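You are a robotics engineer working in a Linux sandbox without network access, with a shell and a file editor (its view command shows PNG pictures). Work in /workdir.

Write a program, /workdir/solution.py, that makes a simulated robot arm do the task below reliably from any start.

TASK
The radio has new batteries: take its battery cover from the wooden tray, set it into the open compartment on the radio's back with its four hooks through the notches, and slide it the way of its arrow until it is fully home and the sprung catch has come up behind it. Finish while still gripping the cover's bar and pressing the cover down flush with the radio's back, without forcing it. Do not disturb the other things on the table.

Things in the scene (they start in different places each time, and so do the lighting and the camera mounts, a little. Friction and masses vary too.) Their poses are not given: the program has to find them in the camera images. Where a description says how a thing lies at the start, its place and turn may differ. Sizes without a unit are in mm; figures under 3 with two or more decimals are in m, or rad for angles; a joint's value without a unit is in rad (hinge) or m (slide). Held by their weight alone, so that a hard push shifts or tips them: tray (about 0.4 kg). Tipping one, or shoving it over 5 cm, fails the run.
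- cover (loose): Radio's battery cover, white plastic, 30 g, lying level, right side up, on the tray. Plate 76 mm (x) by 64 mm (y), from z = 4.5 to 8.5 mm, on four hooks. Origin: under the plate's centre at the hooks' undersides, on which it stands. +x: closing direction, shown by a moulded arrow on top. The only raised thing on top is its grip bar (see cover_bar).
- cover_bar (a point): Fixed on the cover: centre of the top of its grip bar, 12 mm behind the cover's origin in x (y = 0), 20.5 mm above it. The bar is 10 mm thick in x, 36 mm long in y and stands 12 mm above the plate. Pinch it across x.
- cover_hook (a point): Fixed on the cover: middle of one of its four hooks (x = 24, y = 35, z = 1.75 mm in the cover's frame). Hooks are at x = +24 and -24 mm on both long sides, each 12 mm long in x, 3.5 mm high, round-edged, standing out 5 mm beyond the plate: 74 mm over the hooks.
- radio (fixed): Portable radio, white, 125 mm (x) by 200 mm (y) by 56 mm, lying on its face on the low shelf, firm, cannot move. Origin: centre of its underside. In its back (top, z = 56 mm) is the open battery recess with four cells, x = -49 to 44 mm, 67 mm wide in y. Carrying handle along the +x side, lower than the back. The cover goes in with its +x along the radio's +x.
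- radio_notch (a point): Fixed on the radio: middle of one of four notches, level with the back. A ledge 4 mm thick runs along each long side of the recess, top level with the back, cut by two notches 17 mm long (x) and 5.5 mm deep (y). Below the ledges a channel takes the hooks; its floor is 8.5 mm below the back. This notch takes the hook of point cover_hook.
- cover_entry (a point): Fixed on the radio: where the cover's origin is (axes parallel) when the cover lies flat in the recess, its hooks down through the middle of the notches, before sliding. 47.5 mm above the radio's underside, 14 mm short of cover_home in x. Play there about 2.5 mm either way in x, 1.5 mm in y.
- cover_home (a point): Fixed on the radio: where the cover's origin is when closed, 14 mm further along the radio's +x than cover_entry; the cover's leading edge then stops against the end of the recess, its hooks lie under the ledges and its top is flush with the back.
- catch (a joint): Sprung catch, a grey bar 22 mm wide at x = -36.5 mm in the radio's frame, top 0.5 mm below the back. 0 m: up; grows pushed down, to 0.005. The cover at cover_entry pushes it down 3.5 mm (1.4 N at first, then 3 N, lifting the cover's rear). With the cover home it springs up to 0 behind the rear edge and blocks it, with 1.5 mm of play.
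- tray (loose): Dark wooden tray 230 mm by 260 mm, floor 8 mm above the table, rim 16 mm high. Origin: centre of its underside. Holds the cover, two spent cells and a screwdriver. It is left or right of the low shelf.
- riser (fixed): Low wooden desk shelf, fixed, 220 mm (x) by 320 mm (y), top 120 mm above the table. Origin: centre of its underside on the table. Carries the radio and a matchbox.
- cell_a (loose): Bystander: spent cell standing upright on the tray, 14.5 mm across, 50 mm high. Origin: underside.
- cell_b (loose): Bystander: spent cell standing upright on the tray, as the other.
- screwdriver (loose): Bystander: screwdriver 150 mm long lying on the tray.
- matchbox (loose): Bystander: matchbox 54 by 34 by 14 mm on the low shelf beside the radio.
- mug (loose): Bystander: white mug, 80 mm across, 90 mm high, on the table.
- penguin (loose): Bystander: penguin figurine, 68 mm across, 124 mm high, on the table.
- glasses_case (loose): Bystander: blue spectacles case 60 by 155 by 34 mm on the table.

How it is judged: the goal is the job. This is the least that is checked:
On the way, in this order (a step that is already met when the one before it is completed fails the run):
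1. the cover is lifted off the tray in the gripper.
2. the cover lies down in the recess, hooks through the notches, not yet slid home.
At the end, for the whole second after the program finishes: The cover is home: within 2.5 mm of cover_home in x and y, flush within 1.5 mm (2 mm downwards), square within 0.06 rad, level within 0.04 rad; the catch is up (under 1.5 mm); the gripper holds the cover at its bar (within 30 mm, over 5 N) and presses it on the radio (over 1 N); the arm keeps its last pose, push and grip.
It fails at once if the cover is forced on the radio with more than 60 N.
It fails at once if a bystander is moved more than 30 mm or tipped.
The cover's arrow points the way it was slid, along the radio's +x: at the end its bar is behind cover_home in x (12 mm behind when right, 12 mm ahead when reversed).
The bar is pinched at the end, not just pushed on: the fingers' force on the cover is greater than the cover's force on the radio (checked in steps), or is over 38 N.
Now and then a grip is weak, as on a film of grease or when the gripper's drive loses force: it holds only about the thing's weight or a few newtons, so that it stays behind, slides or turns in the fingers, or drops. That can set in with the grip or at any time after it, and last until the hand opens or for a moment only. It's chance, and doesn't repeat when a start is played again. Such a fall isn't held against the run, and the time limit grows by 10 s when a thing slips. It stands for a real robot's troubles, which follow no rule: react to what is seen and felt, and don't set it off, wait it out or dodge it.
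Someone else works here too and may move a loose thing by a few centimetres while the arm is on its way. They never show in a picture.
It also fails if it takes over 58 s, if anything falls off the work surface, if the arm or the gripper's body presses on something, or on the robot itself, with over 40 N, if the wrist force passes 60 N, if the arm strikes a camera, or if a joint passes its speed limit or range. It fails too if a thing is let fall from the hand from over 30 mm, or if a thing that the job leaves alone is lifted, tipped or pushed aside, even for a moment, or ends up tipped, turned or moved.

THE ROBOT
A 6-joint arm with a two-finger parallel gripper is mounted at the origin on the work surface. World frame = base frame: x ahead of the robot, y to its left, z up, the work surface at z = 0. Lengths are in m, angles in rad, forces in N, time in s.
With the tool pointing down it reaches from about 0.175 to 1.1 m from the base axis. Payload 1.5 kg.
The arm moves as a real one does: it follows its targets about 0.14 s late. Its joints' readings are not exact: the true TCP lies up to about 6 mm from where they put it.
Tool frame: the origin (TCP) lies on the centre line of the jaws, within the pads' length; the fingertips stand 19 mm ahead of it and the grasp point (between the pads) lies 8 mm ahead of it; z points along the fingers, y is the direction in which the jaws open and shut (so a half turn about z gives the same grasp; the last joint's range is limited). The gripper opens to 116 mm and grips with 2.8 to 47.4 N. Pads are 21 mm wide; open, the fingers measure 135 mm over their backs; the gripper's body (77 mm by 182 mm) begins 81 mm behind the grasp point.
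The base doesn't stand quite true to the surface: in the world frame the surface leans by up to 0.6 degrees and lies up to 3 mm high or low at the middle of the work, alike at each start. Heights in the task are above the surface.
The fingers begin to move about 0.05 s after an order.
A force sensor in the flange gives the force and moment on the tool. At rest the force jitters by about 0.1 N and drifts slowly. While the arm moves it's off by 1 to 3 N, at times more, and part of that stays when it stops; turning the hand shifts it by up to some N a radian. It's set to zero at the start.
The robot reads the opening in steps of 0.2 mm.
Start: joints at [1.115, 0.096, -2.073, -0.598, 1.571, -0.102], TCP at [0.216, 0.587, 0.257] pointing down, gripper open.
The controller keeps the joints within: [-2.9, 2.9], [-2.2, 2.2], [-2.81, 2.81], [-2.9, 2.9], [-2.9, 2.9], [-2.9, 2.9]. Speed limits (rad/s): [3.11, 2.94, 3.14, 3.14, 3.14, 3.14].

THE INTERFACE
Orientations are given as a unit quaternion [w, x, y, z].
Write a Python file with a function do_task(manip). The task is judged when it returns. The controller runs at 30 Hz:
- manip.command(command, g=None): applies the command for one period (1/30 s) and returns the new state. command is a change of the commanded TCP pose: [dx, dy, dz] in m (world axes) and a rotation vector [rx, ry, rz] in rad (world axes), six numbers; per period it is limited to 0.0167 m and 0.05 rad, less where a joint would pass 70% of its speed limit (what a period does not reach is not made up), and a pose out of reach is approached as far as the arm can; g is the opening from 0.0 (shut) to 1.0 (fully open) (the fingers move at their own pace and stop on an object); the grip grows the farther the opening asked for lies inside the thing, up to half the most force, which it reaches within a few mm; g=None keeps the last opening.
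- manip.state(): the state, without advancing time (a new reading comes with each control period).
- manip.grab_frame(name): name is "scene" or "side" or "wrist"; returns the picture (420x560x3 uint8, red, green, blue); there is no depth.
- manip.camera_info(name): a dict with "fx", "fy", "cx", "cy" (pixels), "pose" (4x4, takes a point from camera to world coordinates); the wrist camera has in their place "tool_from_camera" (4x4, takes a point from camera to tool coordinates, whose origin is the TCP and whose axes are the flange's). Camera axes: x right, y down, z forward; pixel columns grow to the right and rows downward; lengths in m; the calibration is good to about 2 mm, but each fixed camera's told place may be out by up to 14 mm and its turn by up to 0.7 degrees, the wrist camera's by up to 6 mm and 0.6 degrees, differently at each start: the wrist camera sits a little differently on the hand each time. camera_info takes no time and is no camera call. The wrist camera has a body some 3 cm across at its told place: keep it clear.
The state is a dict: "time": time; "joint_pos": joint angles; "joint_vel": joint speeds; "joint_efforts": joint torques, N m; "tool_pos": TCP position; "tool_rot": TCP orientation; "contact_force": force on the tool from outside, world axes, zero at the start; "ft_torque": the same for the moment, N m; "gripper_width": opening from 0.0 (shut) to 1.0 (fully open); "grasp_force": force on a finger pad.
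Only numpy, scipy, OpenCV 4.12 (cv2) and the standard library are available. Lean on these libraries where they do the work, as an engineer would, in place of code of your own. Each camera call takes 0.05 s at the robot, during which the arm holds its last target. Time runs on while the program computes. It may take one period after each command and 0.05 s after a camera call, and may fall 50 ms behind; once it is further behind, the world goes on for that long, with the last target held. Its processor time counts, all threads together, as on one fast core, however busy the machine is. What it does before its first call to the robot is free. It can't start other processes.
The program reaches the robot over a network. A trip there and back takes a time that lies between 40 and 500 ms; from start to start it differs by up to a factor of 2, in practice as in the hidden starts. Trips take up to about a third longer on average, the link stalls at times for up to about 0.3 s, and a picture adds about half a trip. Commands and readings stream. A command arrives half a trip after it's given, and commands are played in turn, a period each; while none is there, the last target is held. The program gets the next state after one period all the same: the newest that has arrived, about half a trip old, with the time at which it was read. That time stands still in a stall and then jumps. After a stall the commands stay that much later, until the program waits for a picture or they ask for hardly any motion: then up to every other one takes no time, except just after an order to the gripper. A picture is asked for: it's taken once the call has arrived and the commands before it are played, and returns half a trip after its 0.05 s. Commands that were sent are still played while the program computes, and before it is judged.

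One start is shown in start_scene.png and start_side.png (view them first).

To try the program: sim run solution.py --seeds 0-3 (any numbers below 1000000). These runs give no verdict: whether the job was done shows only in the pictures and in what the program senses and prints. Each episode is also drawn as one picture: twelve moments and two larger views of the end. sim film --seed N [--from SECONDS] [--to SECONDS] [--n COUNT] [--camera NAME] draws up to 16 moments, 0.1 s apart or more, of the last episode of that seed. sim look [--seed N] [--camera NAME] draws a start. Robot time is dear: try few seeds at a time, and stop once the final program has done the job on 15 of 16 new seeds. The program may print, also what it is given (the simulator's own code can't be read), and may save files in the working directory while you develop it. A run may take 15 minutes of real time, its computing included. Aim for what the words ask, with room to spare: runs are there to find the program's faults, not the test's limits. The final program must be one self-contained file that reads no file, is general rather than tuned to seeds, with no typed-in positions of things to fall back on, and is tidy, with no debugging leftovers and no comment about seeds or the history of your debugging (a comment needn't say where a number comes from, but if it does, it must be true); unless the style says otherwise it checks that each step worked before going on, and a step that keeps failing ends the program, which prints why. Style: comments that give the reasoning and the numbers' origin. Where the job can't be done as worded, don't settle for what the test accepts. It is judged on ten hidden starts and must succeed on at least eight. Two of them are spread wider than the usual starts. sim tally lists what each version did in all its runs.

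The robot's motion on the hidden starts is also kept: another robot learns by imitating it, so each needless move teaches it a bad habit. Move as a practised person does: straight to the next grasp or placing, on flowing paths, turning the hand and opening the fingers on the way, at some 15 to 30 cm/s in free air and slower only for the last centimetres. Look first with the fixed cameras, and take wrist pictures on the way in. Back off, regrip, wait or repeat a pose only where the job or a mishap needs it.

View /workdir/start_scene.png

View /workdir/start_side.png

```bash
cd /workdir; ls -la; sim --help; sim run --help; sim look --help; sim film --help; nproc; python3 -V
```

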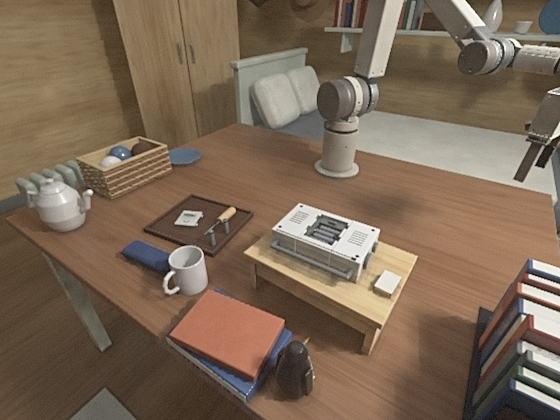

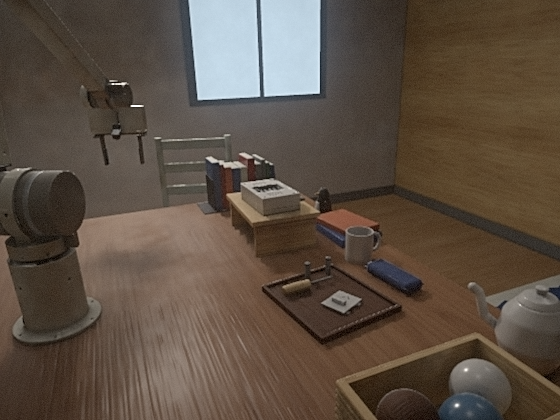

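```text
total 716
drwxr-xr-x  3 agent agent   4096 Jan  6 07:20 .
drwxr-xr-x 23 root  root    4096 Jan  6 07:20 ..
drwxr-xr-x  2 agent agent   4096 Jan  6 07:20 pics
-rw-r--r--  1 agent agent 367431 Jan  1  1970 start_scene.png
-rw-r--r--  1 agent agent 349941 Jan  1  1970 start_side.png
usage: sim [-h] {run,look,film,tally} ...

positional arguments:
  {run,look,film,tally}

options:
  -h, --help            show this help message and exit
usage: sim run [-h] [--seeds SEEDS] [--film] program

positional arguments:
  program

options:
  -h, --help     show this help message and exit
  --seeds SEEDS
  --film
usage: sim look [-h] [--seed SEED] [--camera CAMERA]

options:
  -h, --help       show this help message and exit
  --seed SEED
  --camera CAMERA
usage: sim film [-h] [--seed SEED] [--from START] [--to STOP] [--n N]
                [--camera CAMERA]

options:
  -h, --help       show this help message and exit
  --seed SEED
  --from START
  --to STOP
  --n N
  --camera CAMERA
4
Python 3.13.15
```

```bash
cd /workdir; for s in 0 1 2 3 4 5; do sim look --seed $s; done; sim look --seed 0 --camera wrist; ls pics; sim tally
```

```text
picture: /workdir/pics/look_1.png
picture: /workdir/pics/look_2.png
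picture: /workdir/pics/look_3.png
picture: /workdir/pics/look_4.png
picture: /workdir/pics/look_5.png
picture: /workdir/pics/look_6.png
picture: /workdir/pics/look_7.png
look_1.png
look_2.png
look_3.png
look_4.png
look_5.png
look_6.png
look_7.png
no runs yet
```

```bash
cd /workdir; for s in 6 7 8 9 10 11; do sim look --seed $s; done; python3 -c "
import cv2,numpy as np
ims=[cv2.imread(f'pics/look_{i}.png') for i in [1,2,3,4,5,6,8,9,10,11,12,13]]
print([i.shape for i in ims])
cv2.imwrite('m.png',np.vstack([np.hstack(ims[i:i+3]) for i in range(0,12,3)]))
"
```

View /workdir/m.png

View /workdir/pics/look_7.png

```text
picture: /workdir/pics/look_8.png
picture: /workdir/pics/look_9.png
picture: /workdir/pics/look_10.png
picture: /workdir/pics/look_11.png
picture: /workdir/pics/look_12.png
picture: /workdir/pics/look_13.png
[(420, 560, 3), (420, 560, 3), (420, 560, 3), (420, 560, 3), (420, 560, 3), (420, 560, 3), (420, 560, 3), (420, 560, 3), (420, 560, 3), (420, 560, 3), (420, 560, 3), (420, 560, 3)]
```

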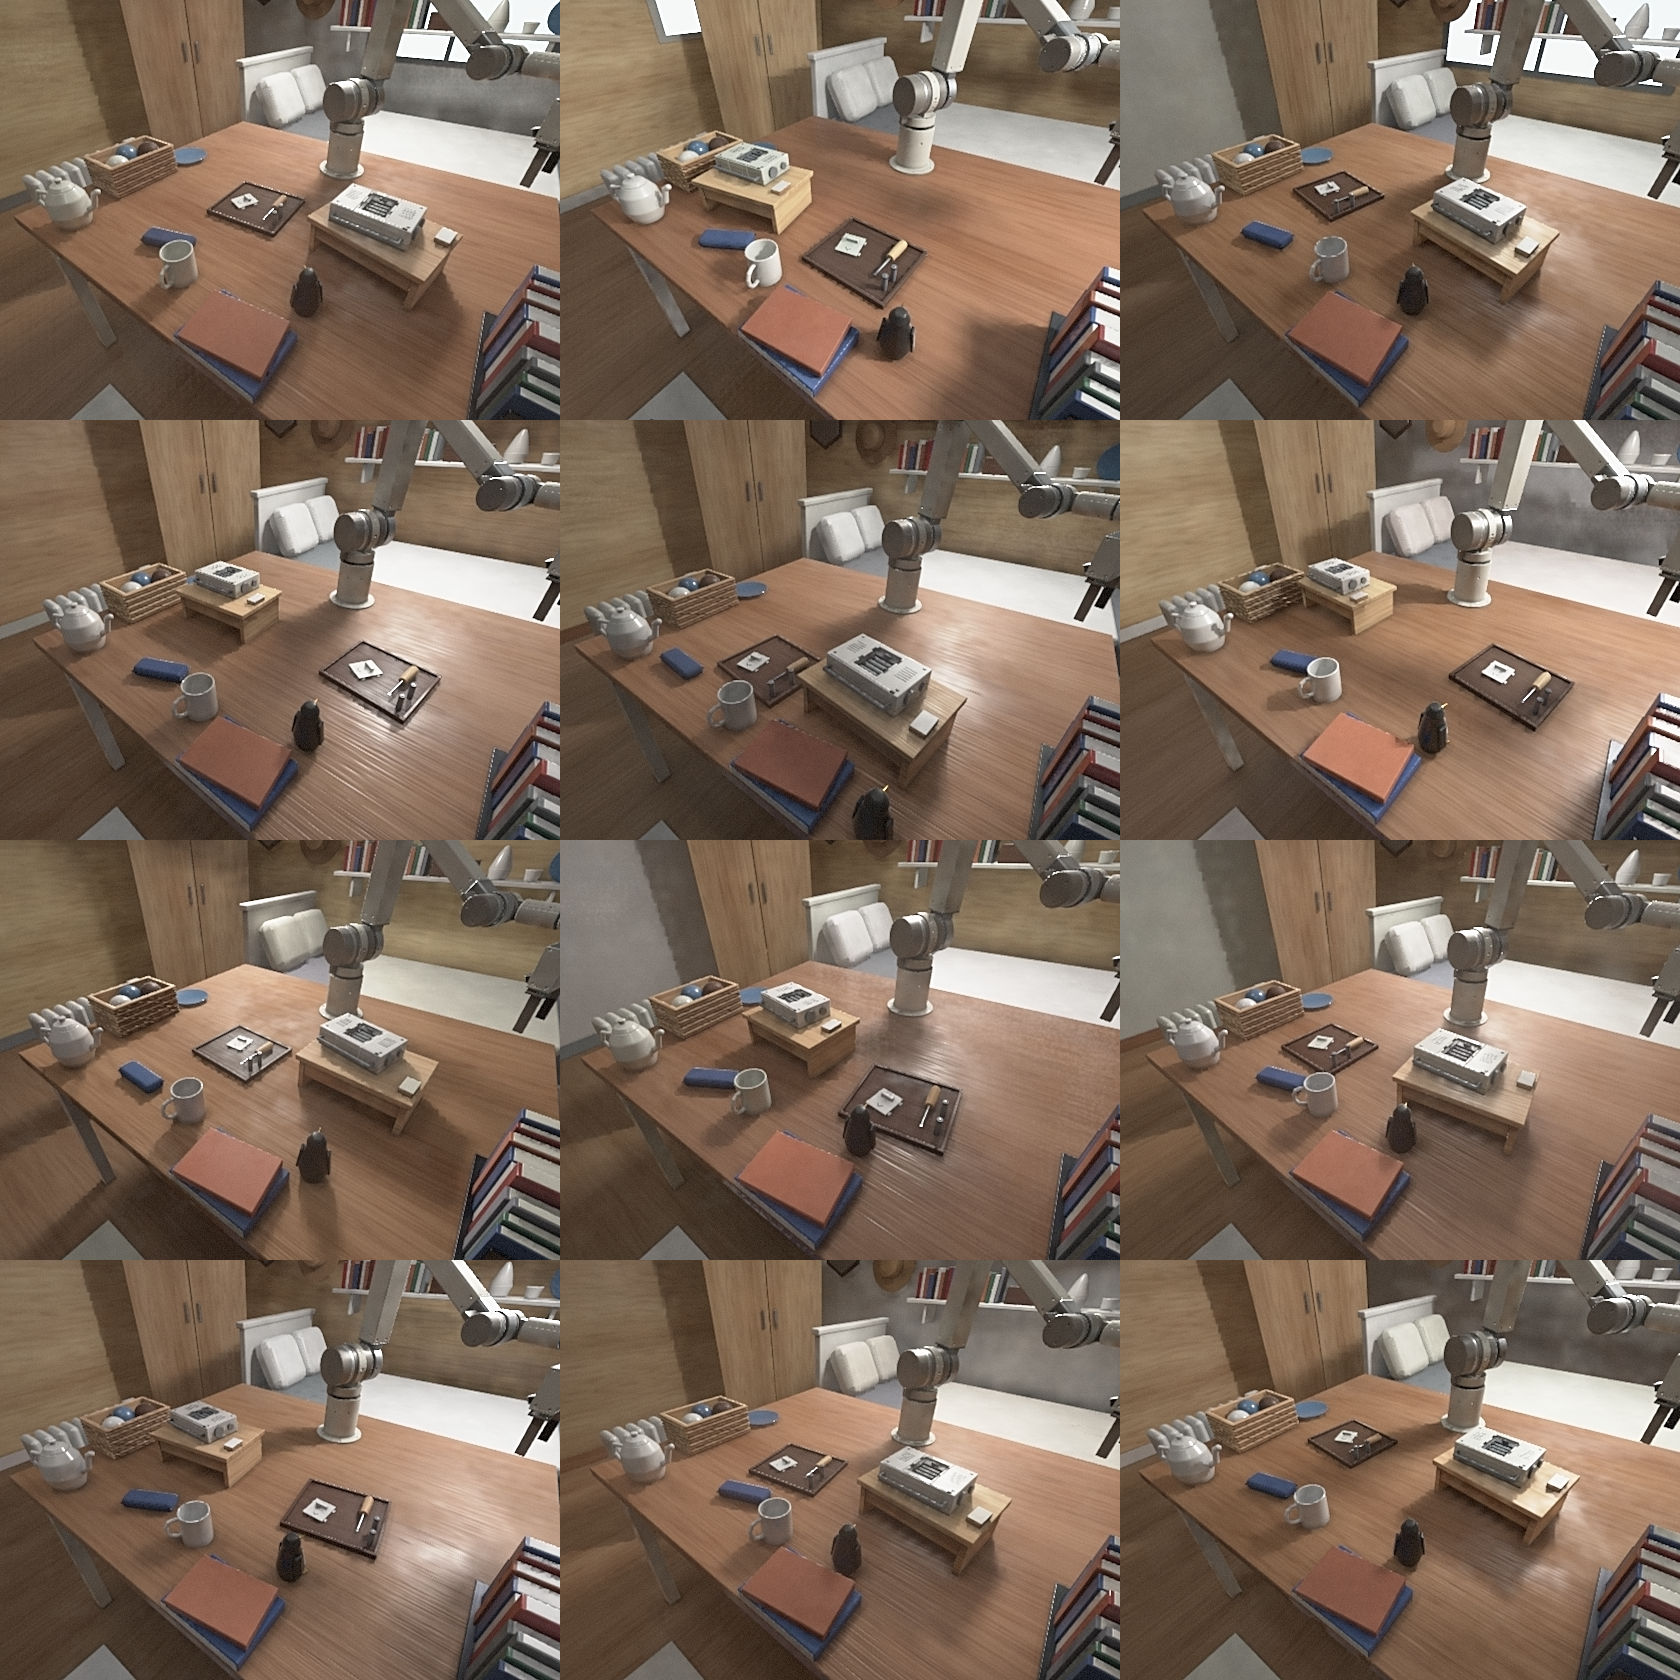

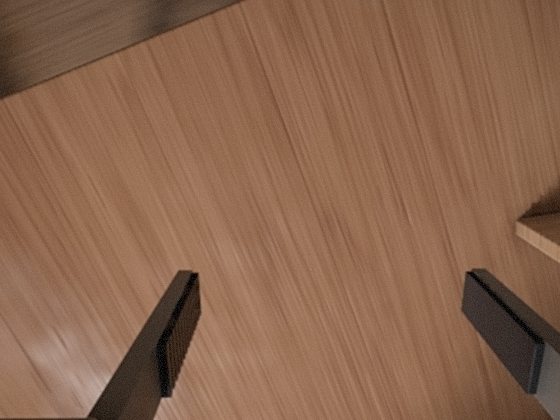

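```bash
cd /workdir; mkdir -p d; cat > probe0.py <<'E'
import numpy as np, pickle, time, os, glob
def do_task(m):
    out={'state':m.state()}
    for c in ('scene','side','wrist'):
        out[c+'_info']=m.camera_info(c); out[c]=m.grab_frame(c); print(c,m.state()['time'])
    n=len(glob.glob('/workdir/d/s_*.pkl'))
    pickle.dump(out,open(f'/workdir/d/s_{n}.pkl','wb'))
    np.set_printoptions(precision=4,suppress=True)
    print(n,{k:v for k,v in out.items() if k.endswith('info') or k=='state'})
E
time sim run probe0.py --seeds 0-1; ls d
```

```text
seed 0: ran (1.95 s)
  peaks (forces smoothed over 0.04 s; joint_speed as a share of its limit): {'wrist_N': 0.02, 'joint_speed': 0.0}
  printed:
    scene 0.1583
    side 0.3833
    wrist 0.6
    1 {'state': {'time': 0.0, 'joint_pos': array([ 1.1155,  0.096 , -2.0738, -0.5975,  1.5708, -0.1025]), 'joint_vel': array([ 0.0008, -0.0007, -0.0017, -0.0013, -0.0014, -0.0002]), 'joint_efforts': array([ -0.1273, -20.6117,  16.293 ,  -2.3631,  -0.0061,   0.0023]), 'tool_pos': array([0.2158, 0.5861, 0.2567]), 'tool_rot': array([ 0.0004,  0.8202,  0.5721, -0.0007]), 'contact_force': array([0., 0., 0.]), 'ft_torque': array([-0.0001, -0.0009,  0.0005]), 'grasp_force': 0.0, 'gripper_width': 0.9992932253059819}, 'scene_info': {'fx': 304.2452334782599, 'fy': 304.2452334782599, 'cx': 273.1252866642003, 'cy': 215.038200474953, 'pose': array([[-0.569 ,  0.4646, -0.6785,  1.135 ],
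           [ 0.8221,  0.3399, -0.4567,  0.4237],
           [ 0.0185, -0.8177, -0.5754,  0.5943],
           [ 0.    ,  0.    ,  0.    ,  1.    ]])}, 'side_info': {'fx': 407.85975893214487, 'fy': 407.85975893214487, 'cx': 278.1096910621785, 'cy': 217.00684599847068, 'pose': array([[ 0.9187, -0.1599,  0.3613,  0.1591],
           [-0.3942, -0.3119,  0.8645, -0.9711],
           [-0.0256, -0.9366, -0.3495,  0.5288],
           [ 0.    ,  0.    ,  0.    ,  1.    ]])}, 'wrist_info': {'fx': 440.9221754120749, 'fy': 440.9221754120749, 'cx': 287.3262076833087, 'cy': 212.56591637936296, 'tool_from_camera': array([[-0.0001, -0.9593, -0.2825,  0.0845],
           [ 1.    ,  0.    , -0.0002, -0.0182],
           [ 0.0002, -0.2825,  0.9593, -0.1621],
           [ 0.    ,  0.    ,  0.    ,  1.    ]])}}
seed 1: ran (1.94 s)
  peaks (forces smoothed over 0.04 s; joint_speed as a share of its limit): {'wrist_N': 0.02, 'joint_speed': 0.0}
  printed:
    scene 0.1583
    side 0.375
    wrist 0.5917
    0 {'state': {'time': 0.0, 'joint_pos': array([ 1.1155,  0.096 , -2.0738, -0.5975,  1.5708, -0.1025]), 'joint_vel': array([-0.0004,  0.0002, -0.0015, -0.0007,  0.0018,  0.0013]), 'joint_efforts': array([ -0.126 , -20.6195,  16.296 ,  -2.3622,   0.0005,   0.0055]), 'tool_pos': array([0.2158, 0.5861, 0.2567]), 'tool_rot': array([ 0.0004,  0.8202,  0.572 , -0.0007]), 'contact_force': array([0., 0., 0.]), 'ft_torque': array([0.0102, 0.0068, 0.0038]), 'grasp_force': 0.0, 'gripper_width': 0.9992932253059819}, 'scene_info': {'fx': 304.2452334782599, 'fy': 304.2452334782599, 'cx': 273.1252866642003, 'cy': 215.038200474953, 'pose': array([[-0.6081,  0.4795, -0.6327,  1.1226],
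           [ 0.7938,  0.3568, -0.4926,  0.4468],
           [-0.0105, -0.8017, -0.5976,  0.5872],
           [ 0.    ,  0.    ,  0.    ,  1.    ]])}, 'side_info': {'fx': 407.85975893214487, 'fy': 407.85975893214487, 'cx': 278.1096910621785, 'cy': 217.00684599847068, 'pose': array([[ 0.9298, -0.1387,  0.341 ,  0.1758],
           [-0.3678, -0.3123,  0.8759, -0.9745],
           [-0.015 , -0.9398, -0.3414,  0.5255],
           [ 0.    ,  0.    ,  0.    ,  1.    ]])}, 'wrist_info': {'fx': 440.9221754120749, 'fy': 440.9221754120749, 'cx': 287.3262076833087, 'cy': 212.56591637936296, 'tool_from_camera': array([[-0.0001, -0.9593, -0.2825,  0.0845],
           [ 1.    ,  0.    , -0.0002, -0.0182],
           [ 0.0002, -0.2825,  0.9593, -0.1621],
           [ 0.    ,  0.    ,  0.    ,  1.    ]])}}
2 run
s_0.pkl
s_1.pkl

real	0m1.886s
user	0m0.026s
sys	0m0.000s
```

```bash
cd /workdir; mv d/s_1.pkl d/a0.pkl; mv d/s_0.pkl d/a1.pkl; cat > probe0.py <<'E'
import numpy as np, pickle
def do_task(m):
    out={'state':m.state()}
    for c in ('scene','side'):
        out[c+'_info']=m.camera_info(c); out[c]=m.grab_frame(c)
    n=int(abs(out['scene_info']['pose'][0,3])*1e9)%1000000
    pickle.dump(out,open(f'/workdir/d/s_{n}.pkl','wb'))
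    print('ID',n, m.state()['time'])
E
sim run probe0.py --seeds 2-15 | grep -E "^seed|ID" | paste - - | tee /tmp/o; awk '{gsub(":","",$2); print "mv d/s_"$7".pkl d/a"$2".pkl"}' /tmp/o | sh; ls d
python3 -c "
import cv2,numpy as np,pickle
ims=[pickle.load(open(f'd/a{i}.pkl','rb'))['side'][:,:,::-1] for i in range(12)]
cv2.imwrite('m.png',np.vstack([np.hstack(ims[i:i+3]) for i in range(0,12,3)]))
"
```

View /workdir/m.png

```text
seed 2: ran (1.85 s)	    ID 924173 0.475
seed 3: ran (1.77 s)	    ID 541327 0.4083
seed 4: ran (1.99 s)	    ID 192189 0.5917
seed 5: ran (1.74 s)	    ID 994497 0.3833
seed 6: ran (1.97 s)	    ID 2379 0.575
seed 7: ran (2.01 s)	    ID 893644 0.6083
seed 8: ran (1.97 s)	    ID 980512 0.575
seed 9: ran (1.96 s)	    ID 358433 0.5667
seed 10: ran (1.74 s)	    ID 581180 0.3833
seed 11: ran (1.82 s)	    ID 484625 0.4583
seed 12: ran (1.87 s)	    ID 675726 0.4917
seed 13: ran (1.81 s)	    ID 527817 0.4417
seed 14: ran (1.77 s)	    ID 149713 0.4167
seed 15: ran (1.99 s)	    ID 785883 0.6
a0.pkl
a1.pkl
a10.pkl
a11.pkl
a12.pkl
a13.pkl
a14.pkl
a15.pkl
a2.pkl
a3.pkl
a4.pkl
a5.pkl
a6.pkl
a7.pkl
a8.pkl
a9.pkl
```

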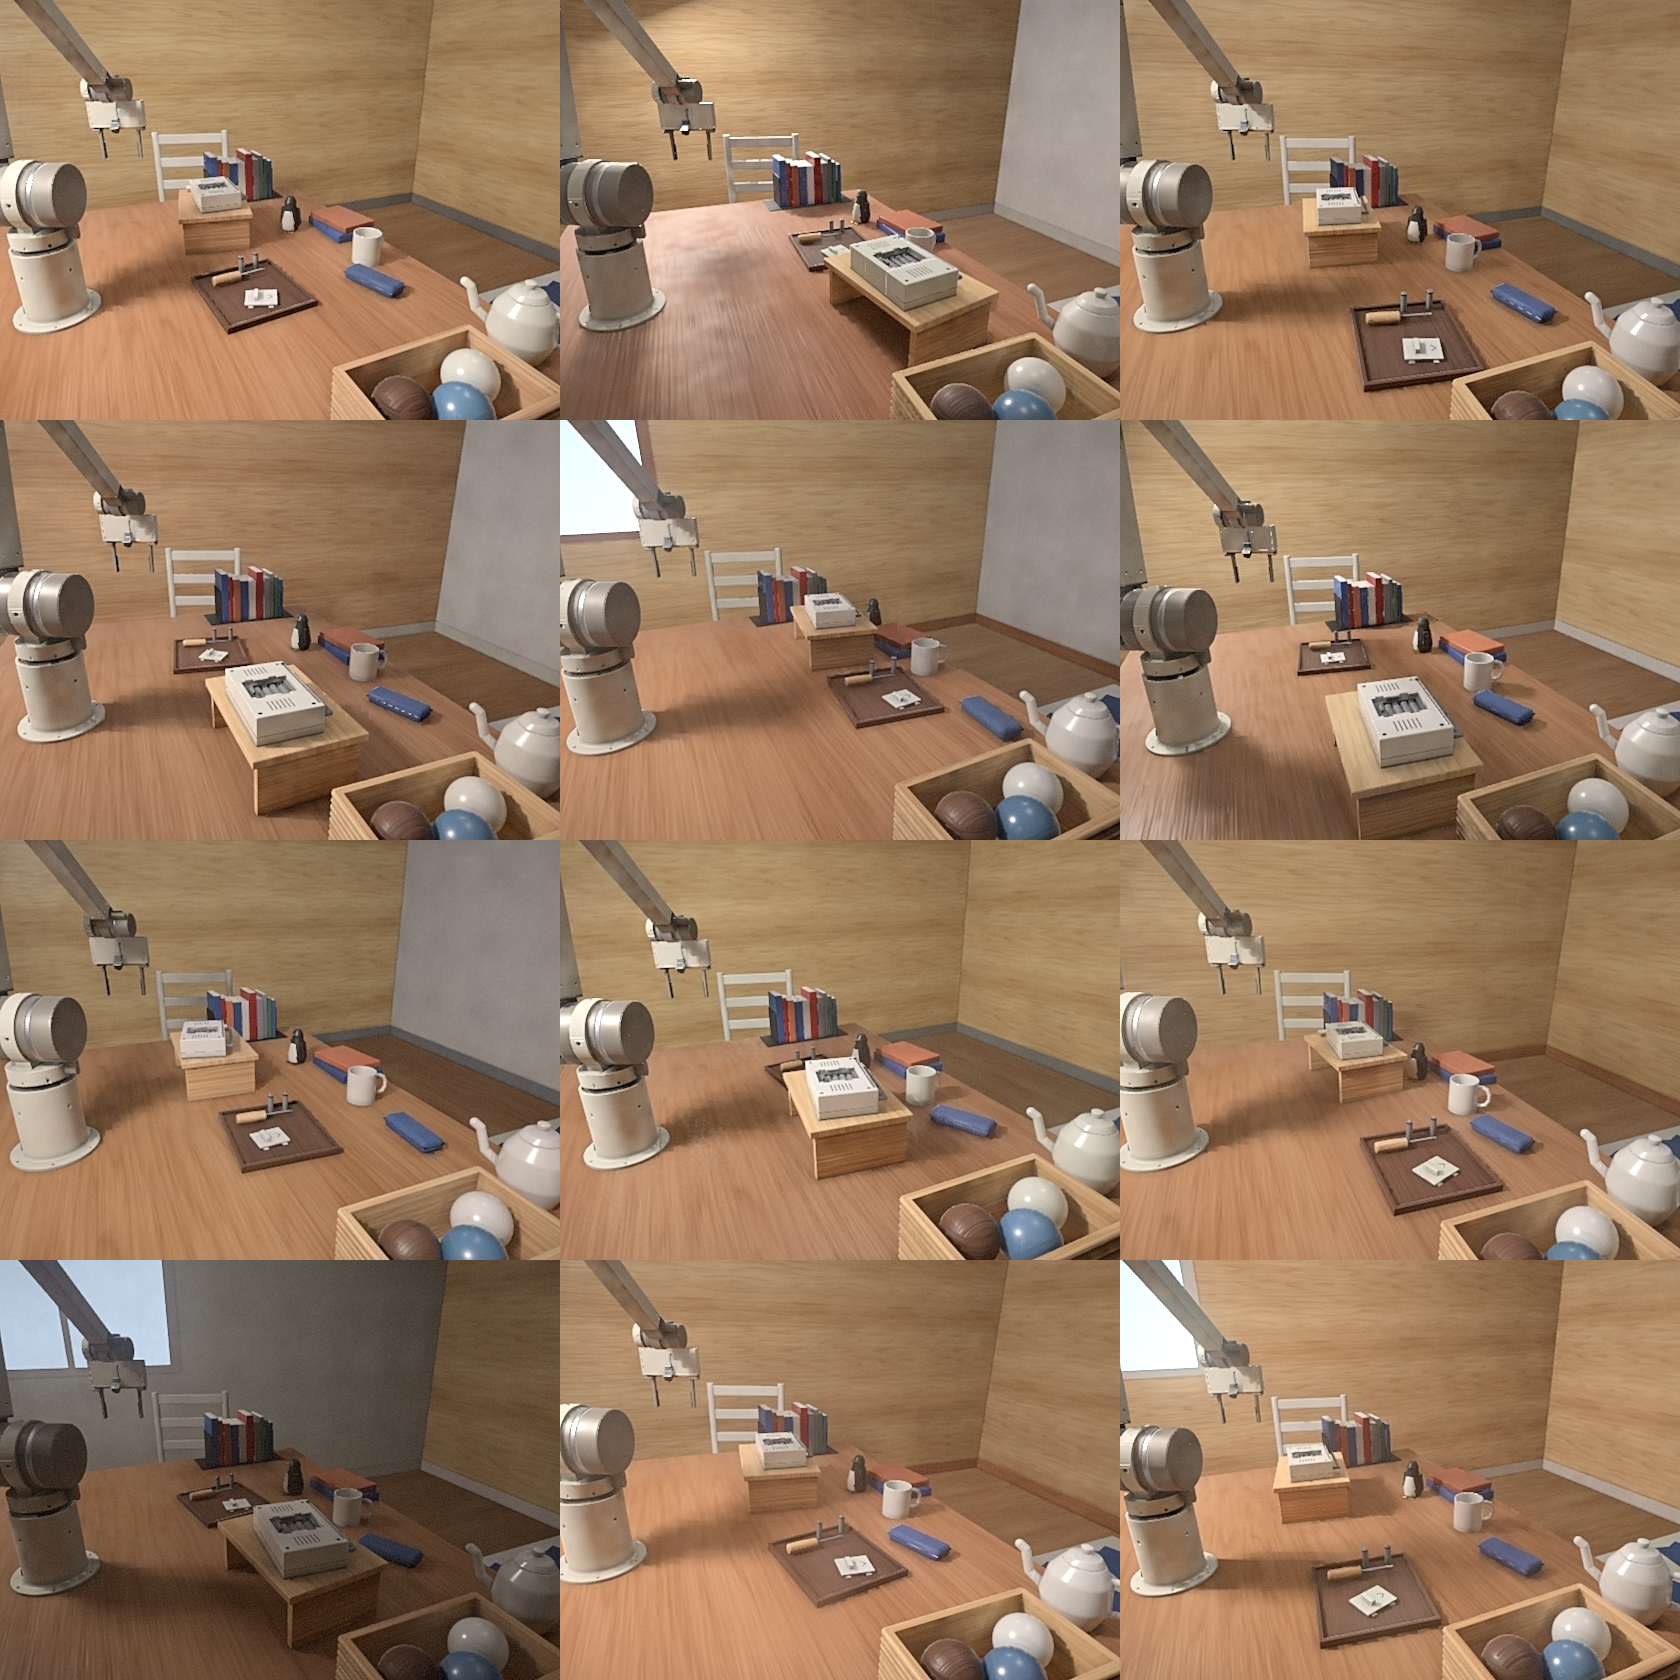

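```bash
cd /workdir; cat > u.py <<'E'
import cv2,numpy as np,pickle
def load(i): return pickle.load(open(f'd/a{i}.pkl','rb'))
def K(i): return np.array([[i['fx'],0,i['cx']],[0,i['fy'],i['cy']],[0,0,1]])
def ortho(img,info,z,x0,y0,res,nx,ny,pose=None):
    T=np.linalg.inv(info['pose'] if pose is None else pose)
    A=np.array([[res,0,x0],[0,-res,y0],[0,0,z],[0,0,1]])
    H=K(info)@T[:3]@A
    return cv2.warpPerspective(img,H,(nx,ny),flags=cv2.INTER_CUBIC|cv2.WARP_INVERSE_MAP)
E
python3 -c "
from u import *
rows=[]
for i in [0,1,4,5]:
    d=load(i); rows.append(np.hstack([ortho(d[c],d[c+'_info'],z,0.1,0.6,0.002,400,600) for z in (0.176,0.0165) for c in ('scene','side')]))
cv2.imwrite('m.png',np.vstack(rows[:3])[:,:,::-1])
"
```

View /workdir/m.png

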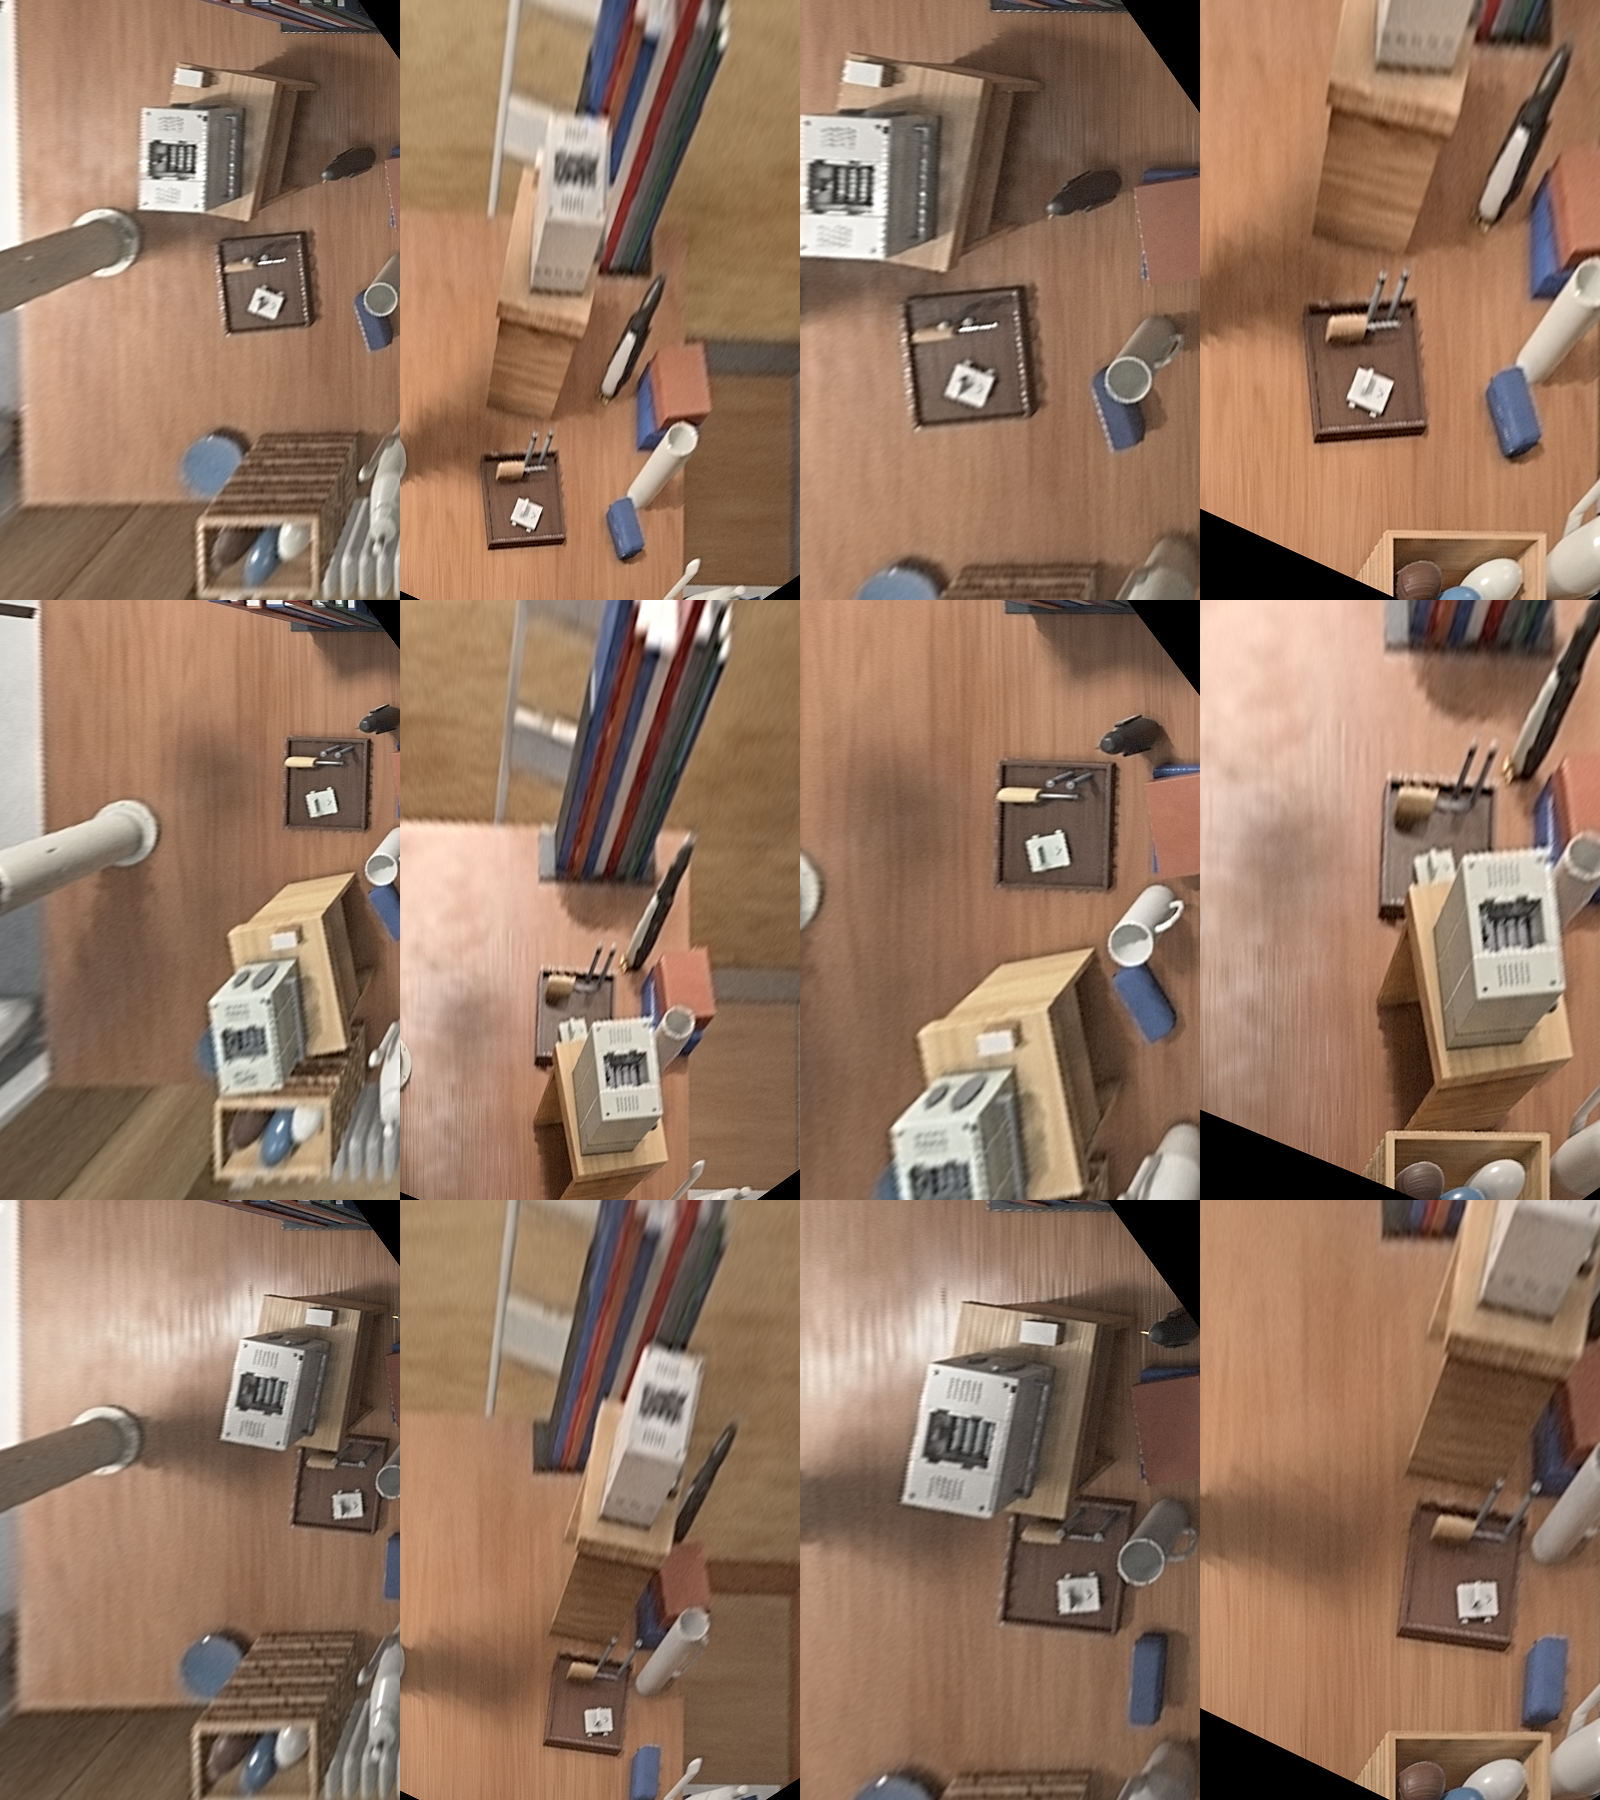

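```bash
cd /workdir; cat > coarse.py <<'E'
from u import *
import time
RES=0.004
X0,Y0,NX,NY=0.1,0.7,220,350
def tmpl(layers,half,yaw):
    n=int(np.hypot(*half)/RES)+1
    S=4
    g=(np.arange((2*n+1)*S)+0.5)/S-0.5-n
    X,Y=np.meshgrid(g*RES,-g*RES)
    c,s=np.cos(yaw),np.sin(yaw)
    x,y=c*X+s*Y,-s*X+c*Y
    t=np.zeros_like(x); m=(abs(x)<half[0])&(abs(y)<half[1])
    for (x0,x1,hy,v) in layers: t[(x>x0)&(x<x1)&(abs(y)<hy)]=v
    t=cv2.resize(t.astype('f4'),None,fx=1/S,fy=1/S,interpolation=cv2.INTER_AREA)
    m=cv2.resize(m.astype('f4'),None,fx=1/S,fy=1/S,interpolation=cv2.INTER_AREA)
    t=(t-(t*m).sum()/m.sum())*m
    return t/np.linalg.norm(t),m
YAWS=np.radians(np.arange(-90,90,10))
RAD=[tmpl([(-.0625,.0625,.1,1),(-.0465,.0465,.035,0)],(.075,.112),y) for y in YAWS]
COV=[tmpl([(-.038,.038,.033,1)],(.062,.056),y) for y in YAWS]
def score(img,info,z,T):
    g=img.min(2).astype('f4')
    o=ortho(g,info,z,X0,Y0,RES,NX,NY)
    out=[]
    for t,m in T:
        f=lambda a,k: cv2.filter2D(a,-1,k)
        var=f(o*o,m)-f(o,m)**2/m.sum()
        out.append(f(o,t)/np.sqrt(np.maximum(var,0)+m.sum()*10**2))
    return np.array(out)
def peaks(S,n=3):
    b=S.max(0); r=[]
    for _ in range(n):
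        v,u=np.unravel_index(b.argmax(),b.shape); r.append((round(X0+u*RES,3),round(Y0-v*RES,3),round(np.degrees(YAWS[S[:,v,u].argmax()])),round(float(b[v,u]),2))); cv2.circle(b,(u,v),15,-1,-1)
    return r
if __name__=='__main__':
  np.set_printoptions(legacy='1.25')
  for i in range(16):
    d=load(i); t=time.time()
    for nm,z,T in (('radio',.176,RAD),('cover',.0165,COV)):
        print(i,nm,*[peaks(score(d[c],d[c+'_info'],z,T),2) for c in('scene','side')])
  print(time.time()-t)
E
python3 coarse.py
```

```text
0 radio [(0.444, 0.28, 0, 0.8), (0.1, 0.7, 0, 0.48)] [(0.448, 0.264, -10, 0.66), (0.544, 0.608, 80, 0.52)]
0 cover [(0.44, -0.172, -20, 0.86), (0.22, 0.444, -10, 0.76)] [(0.44, -0.18, -20, 0.92), (0.688, -0.556, 20, 0.74)]
1 radio [(0.588, -0.284, 10, 0.74), (0.976, -0.312, -90, 0.5)] [(0.552, -0.336, 10, 0.75), (0.552, 0.556, -80, 0.45)]
1 cover [(0.596, 0.096, 10, 0.91), (0.1, 0.02, -90, 0.73)] [(0.704, -0.556, 10, 0.72), (0.568, 0.064, 10, 0.7)]
2 radio [(0.44, 0.232, -10, 0.85), (0.42, 0.104, -10, 0.51)] [(0.452, 0.248, -10, 0.75), (0.34, -0.696, 0, 0.46)]
2 cover [(0.476, -0.32, -20, 0.89), (0.424, 0.348, 80, 0.8)] [(0.48, -0.336, -20, 0.89), (0.716, -0.536, 20, 0.72)]
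3 radio [(0.416, -0.304, 0, 0.89), (0.448, -0.156, -20, 0.47)] [(0.4, -0.328, 0, 0.68), (0.548, 0.552, -90, 0.5)]
3 cover [(0.424, 0.244, -40, 0.8), (0.268, -0.316, 0, 0.66)] [(0.416, 0.216, -40, 0.87), (0.704, -0.544, 20, 0.75)]
4 radio [(0.62, 0.212, -10, 0.79), (0.1, -0.356, -90, 0.57)] [(0.624, 0.192, -10, 0.71), (0.544, 0.62, 80, 0.48)]
4 cover [(0.656, -0.188, 0, 0.84), (0.424, 0.696, -10, 0.75)] [(0.652, -0.2, 0, 0.9), (0.696, -0.556, 20, 0.74)]
5 radio [(0.396, -0.376, -10, 0.75), (0.1, 0.464, 0, 0.44)] [(0.4, -0.348, -10, 0.71), (0.568, 0.668, -90, 0.46)]
5 cover [(0.416, 0.28, -10, 0.85), (0.788, -0.696, 0, 0.65)] [(0.412, 0.312, -10, 0.83), (0.712, -0.536, 20, 0.74)]
6 radio [(0.408, 0.228, -10, 0.85), (0.1, 0.696, 0, 0.56)] [(0.412, 0.26, -10, 0.64), (0.696, 0.644, 80, 0.43)]
6 cover [(0.468, -0.176, 0, 0.69), (0.332, 0.372, -10, 0.66)] [(0.468, -0.156, 0, 0.89), (0.716, -0.532, 20, 0.73)]
7 radio [(0.456, -0.192, -10, 0.9), (0.484, -0.06, -10, 0.55)] [(0.456, -0.192, -10, 0.74), (0.544, 0.636, -90, 0.49)]
7 cover [(0.56, 0.196, -10, 0.88), (0.308, -0.168, 0, 0.68)] [(0.704, -0.532, 20, 0.74), (0.868, 0.06, -80, 0.65)]
8 radio [(0.528, 0.212, 0, 0.82), (0.78, -0.076, -90, 0.42)] [(0.504, 0.18, 0, 0.71), (0.548, 0.588, 80, 0.5)]
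8 cover [(0.548, -0.312, 20, 0.88), (0.784, -0.696, -90, 0.67)] [(0.532, -0.328, 20, 0.92), (0.696, -0.564, 20, 0.75)]
9 radio [(0.472, -0.28, 0, 0.77), (0.1, 0.7, -10, 0.58)] [(0.448, -0.308, -10, 0.69), (0.976, -0.408, -90, 0.53)]
9 cover [(0.492, 0.184, 0, 0.85), (0.464, 0.7, 0, 0.72)] [(0.476, 0.172, 0, 0.83), (0.692, -0.544, 20, 0.73)]
10 radio [(0.488, 0.252, -10, 0.75), (0.472, 0.12, -10, 0.5)] [(0.488, 0.284, -10, 0.68), (0.56, 0.692, 80, 0.48)]
10 cover [(0.528, -0.228, -10, 0.87), (0.46, 0.376, 80, 0.71)] [(0.524, -0.224, -10, 0.91), (0.704, -0.532, 20, 0.73)]
11 radio [(0.38, 0.256, -10, 0.81), (0.976, -0.696, -90, 0.43)] [(0.384, 0.3, -10, 0.72), (0.56, 0.692, 80, 0.51)]
11 cover [(0.384, -0.32, 20, 0.86), (0.36, 0.38, 80, 0.69)] [(0.392, -0.3, 20, 0.93), (0.716, -0.528, 20, 0.72)]
12 radio [(0.624, -0.288, -20, 0.78), (0.152, 0.7, 0, 0.54)] [(0.604, -0.3, -20, 0.69), (0.544, 0.616, -80, 0.47)]
12 cover [(0.6, 0.188, 0, 0.85), (0.468, -0.288, -10, 0.72)] [(0.576, 0.188, 0, 0.88), (0.704, -0.536, 10, 0.74)]
13 radio [(0.448, -0.204, -20, 0.81), (0.116, 0.7, 0, 0.51)] [(0.452, -0.216, -10, 0.75), (0.56, 0.612, -90, 0.49)]
13 cover [(0.56, 0.212, -30, 0.91), (0.456, 0.696, 0, 0.68)] [(0.7, -0.548, 20, 0.74), (0.42, 0.176, 80, 0.6)]
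14 radio [(0.62, -0.216, 10, 0.8), (0.632, 0.7, 0, 0.6)] [(0.596, -0.26, 10, 0.76), (0.54, 0.58, -80, 0.5)]
14 cover [(0.604, 0.232, 0, 0.86), (0.472, 0.692, 10, 0.67)] [(0.584, 0.204, 10, 0.85), (0.708, -0.544, 20, 0.74)]
15 radio [(0.612, 0.296, -10, 0.85), (0.128, 0.7, 0, 0.52)] [(0.596, 0.264, -10, 0.8), (0.404, 0.104, 80, 0.5)]
15 cover [(0.576, -0.26, -10, 0.92), (0.452, 0.7, -90, 0.71)] [(0.564, -0.292, -10, 0.93), (0.82, 0.7, 0, 0.75)]
0.849898099899292
```

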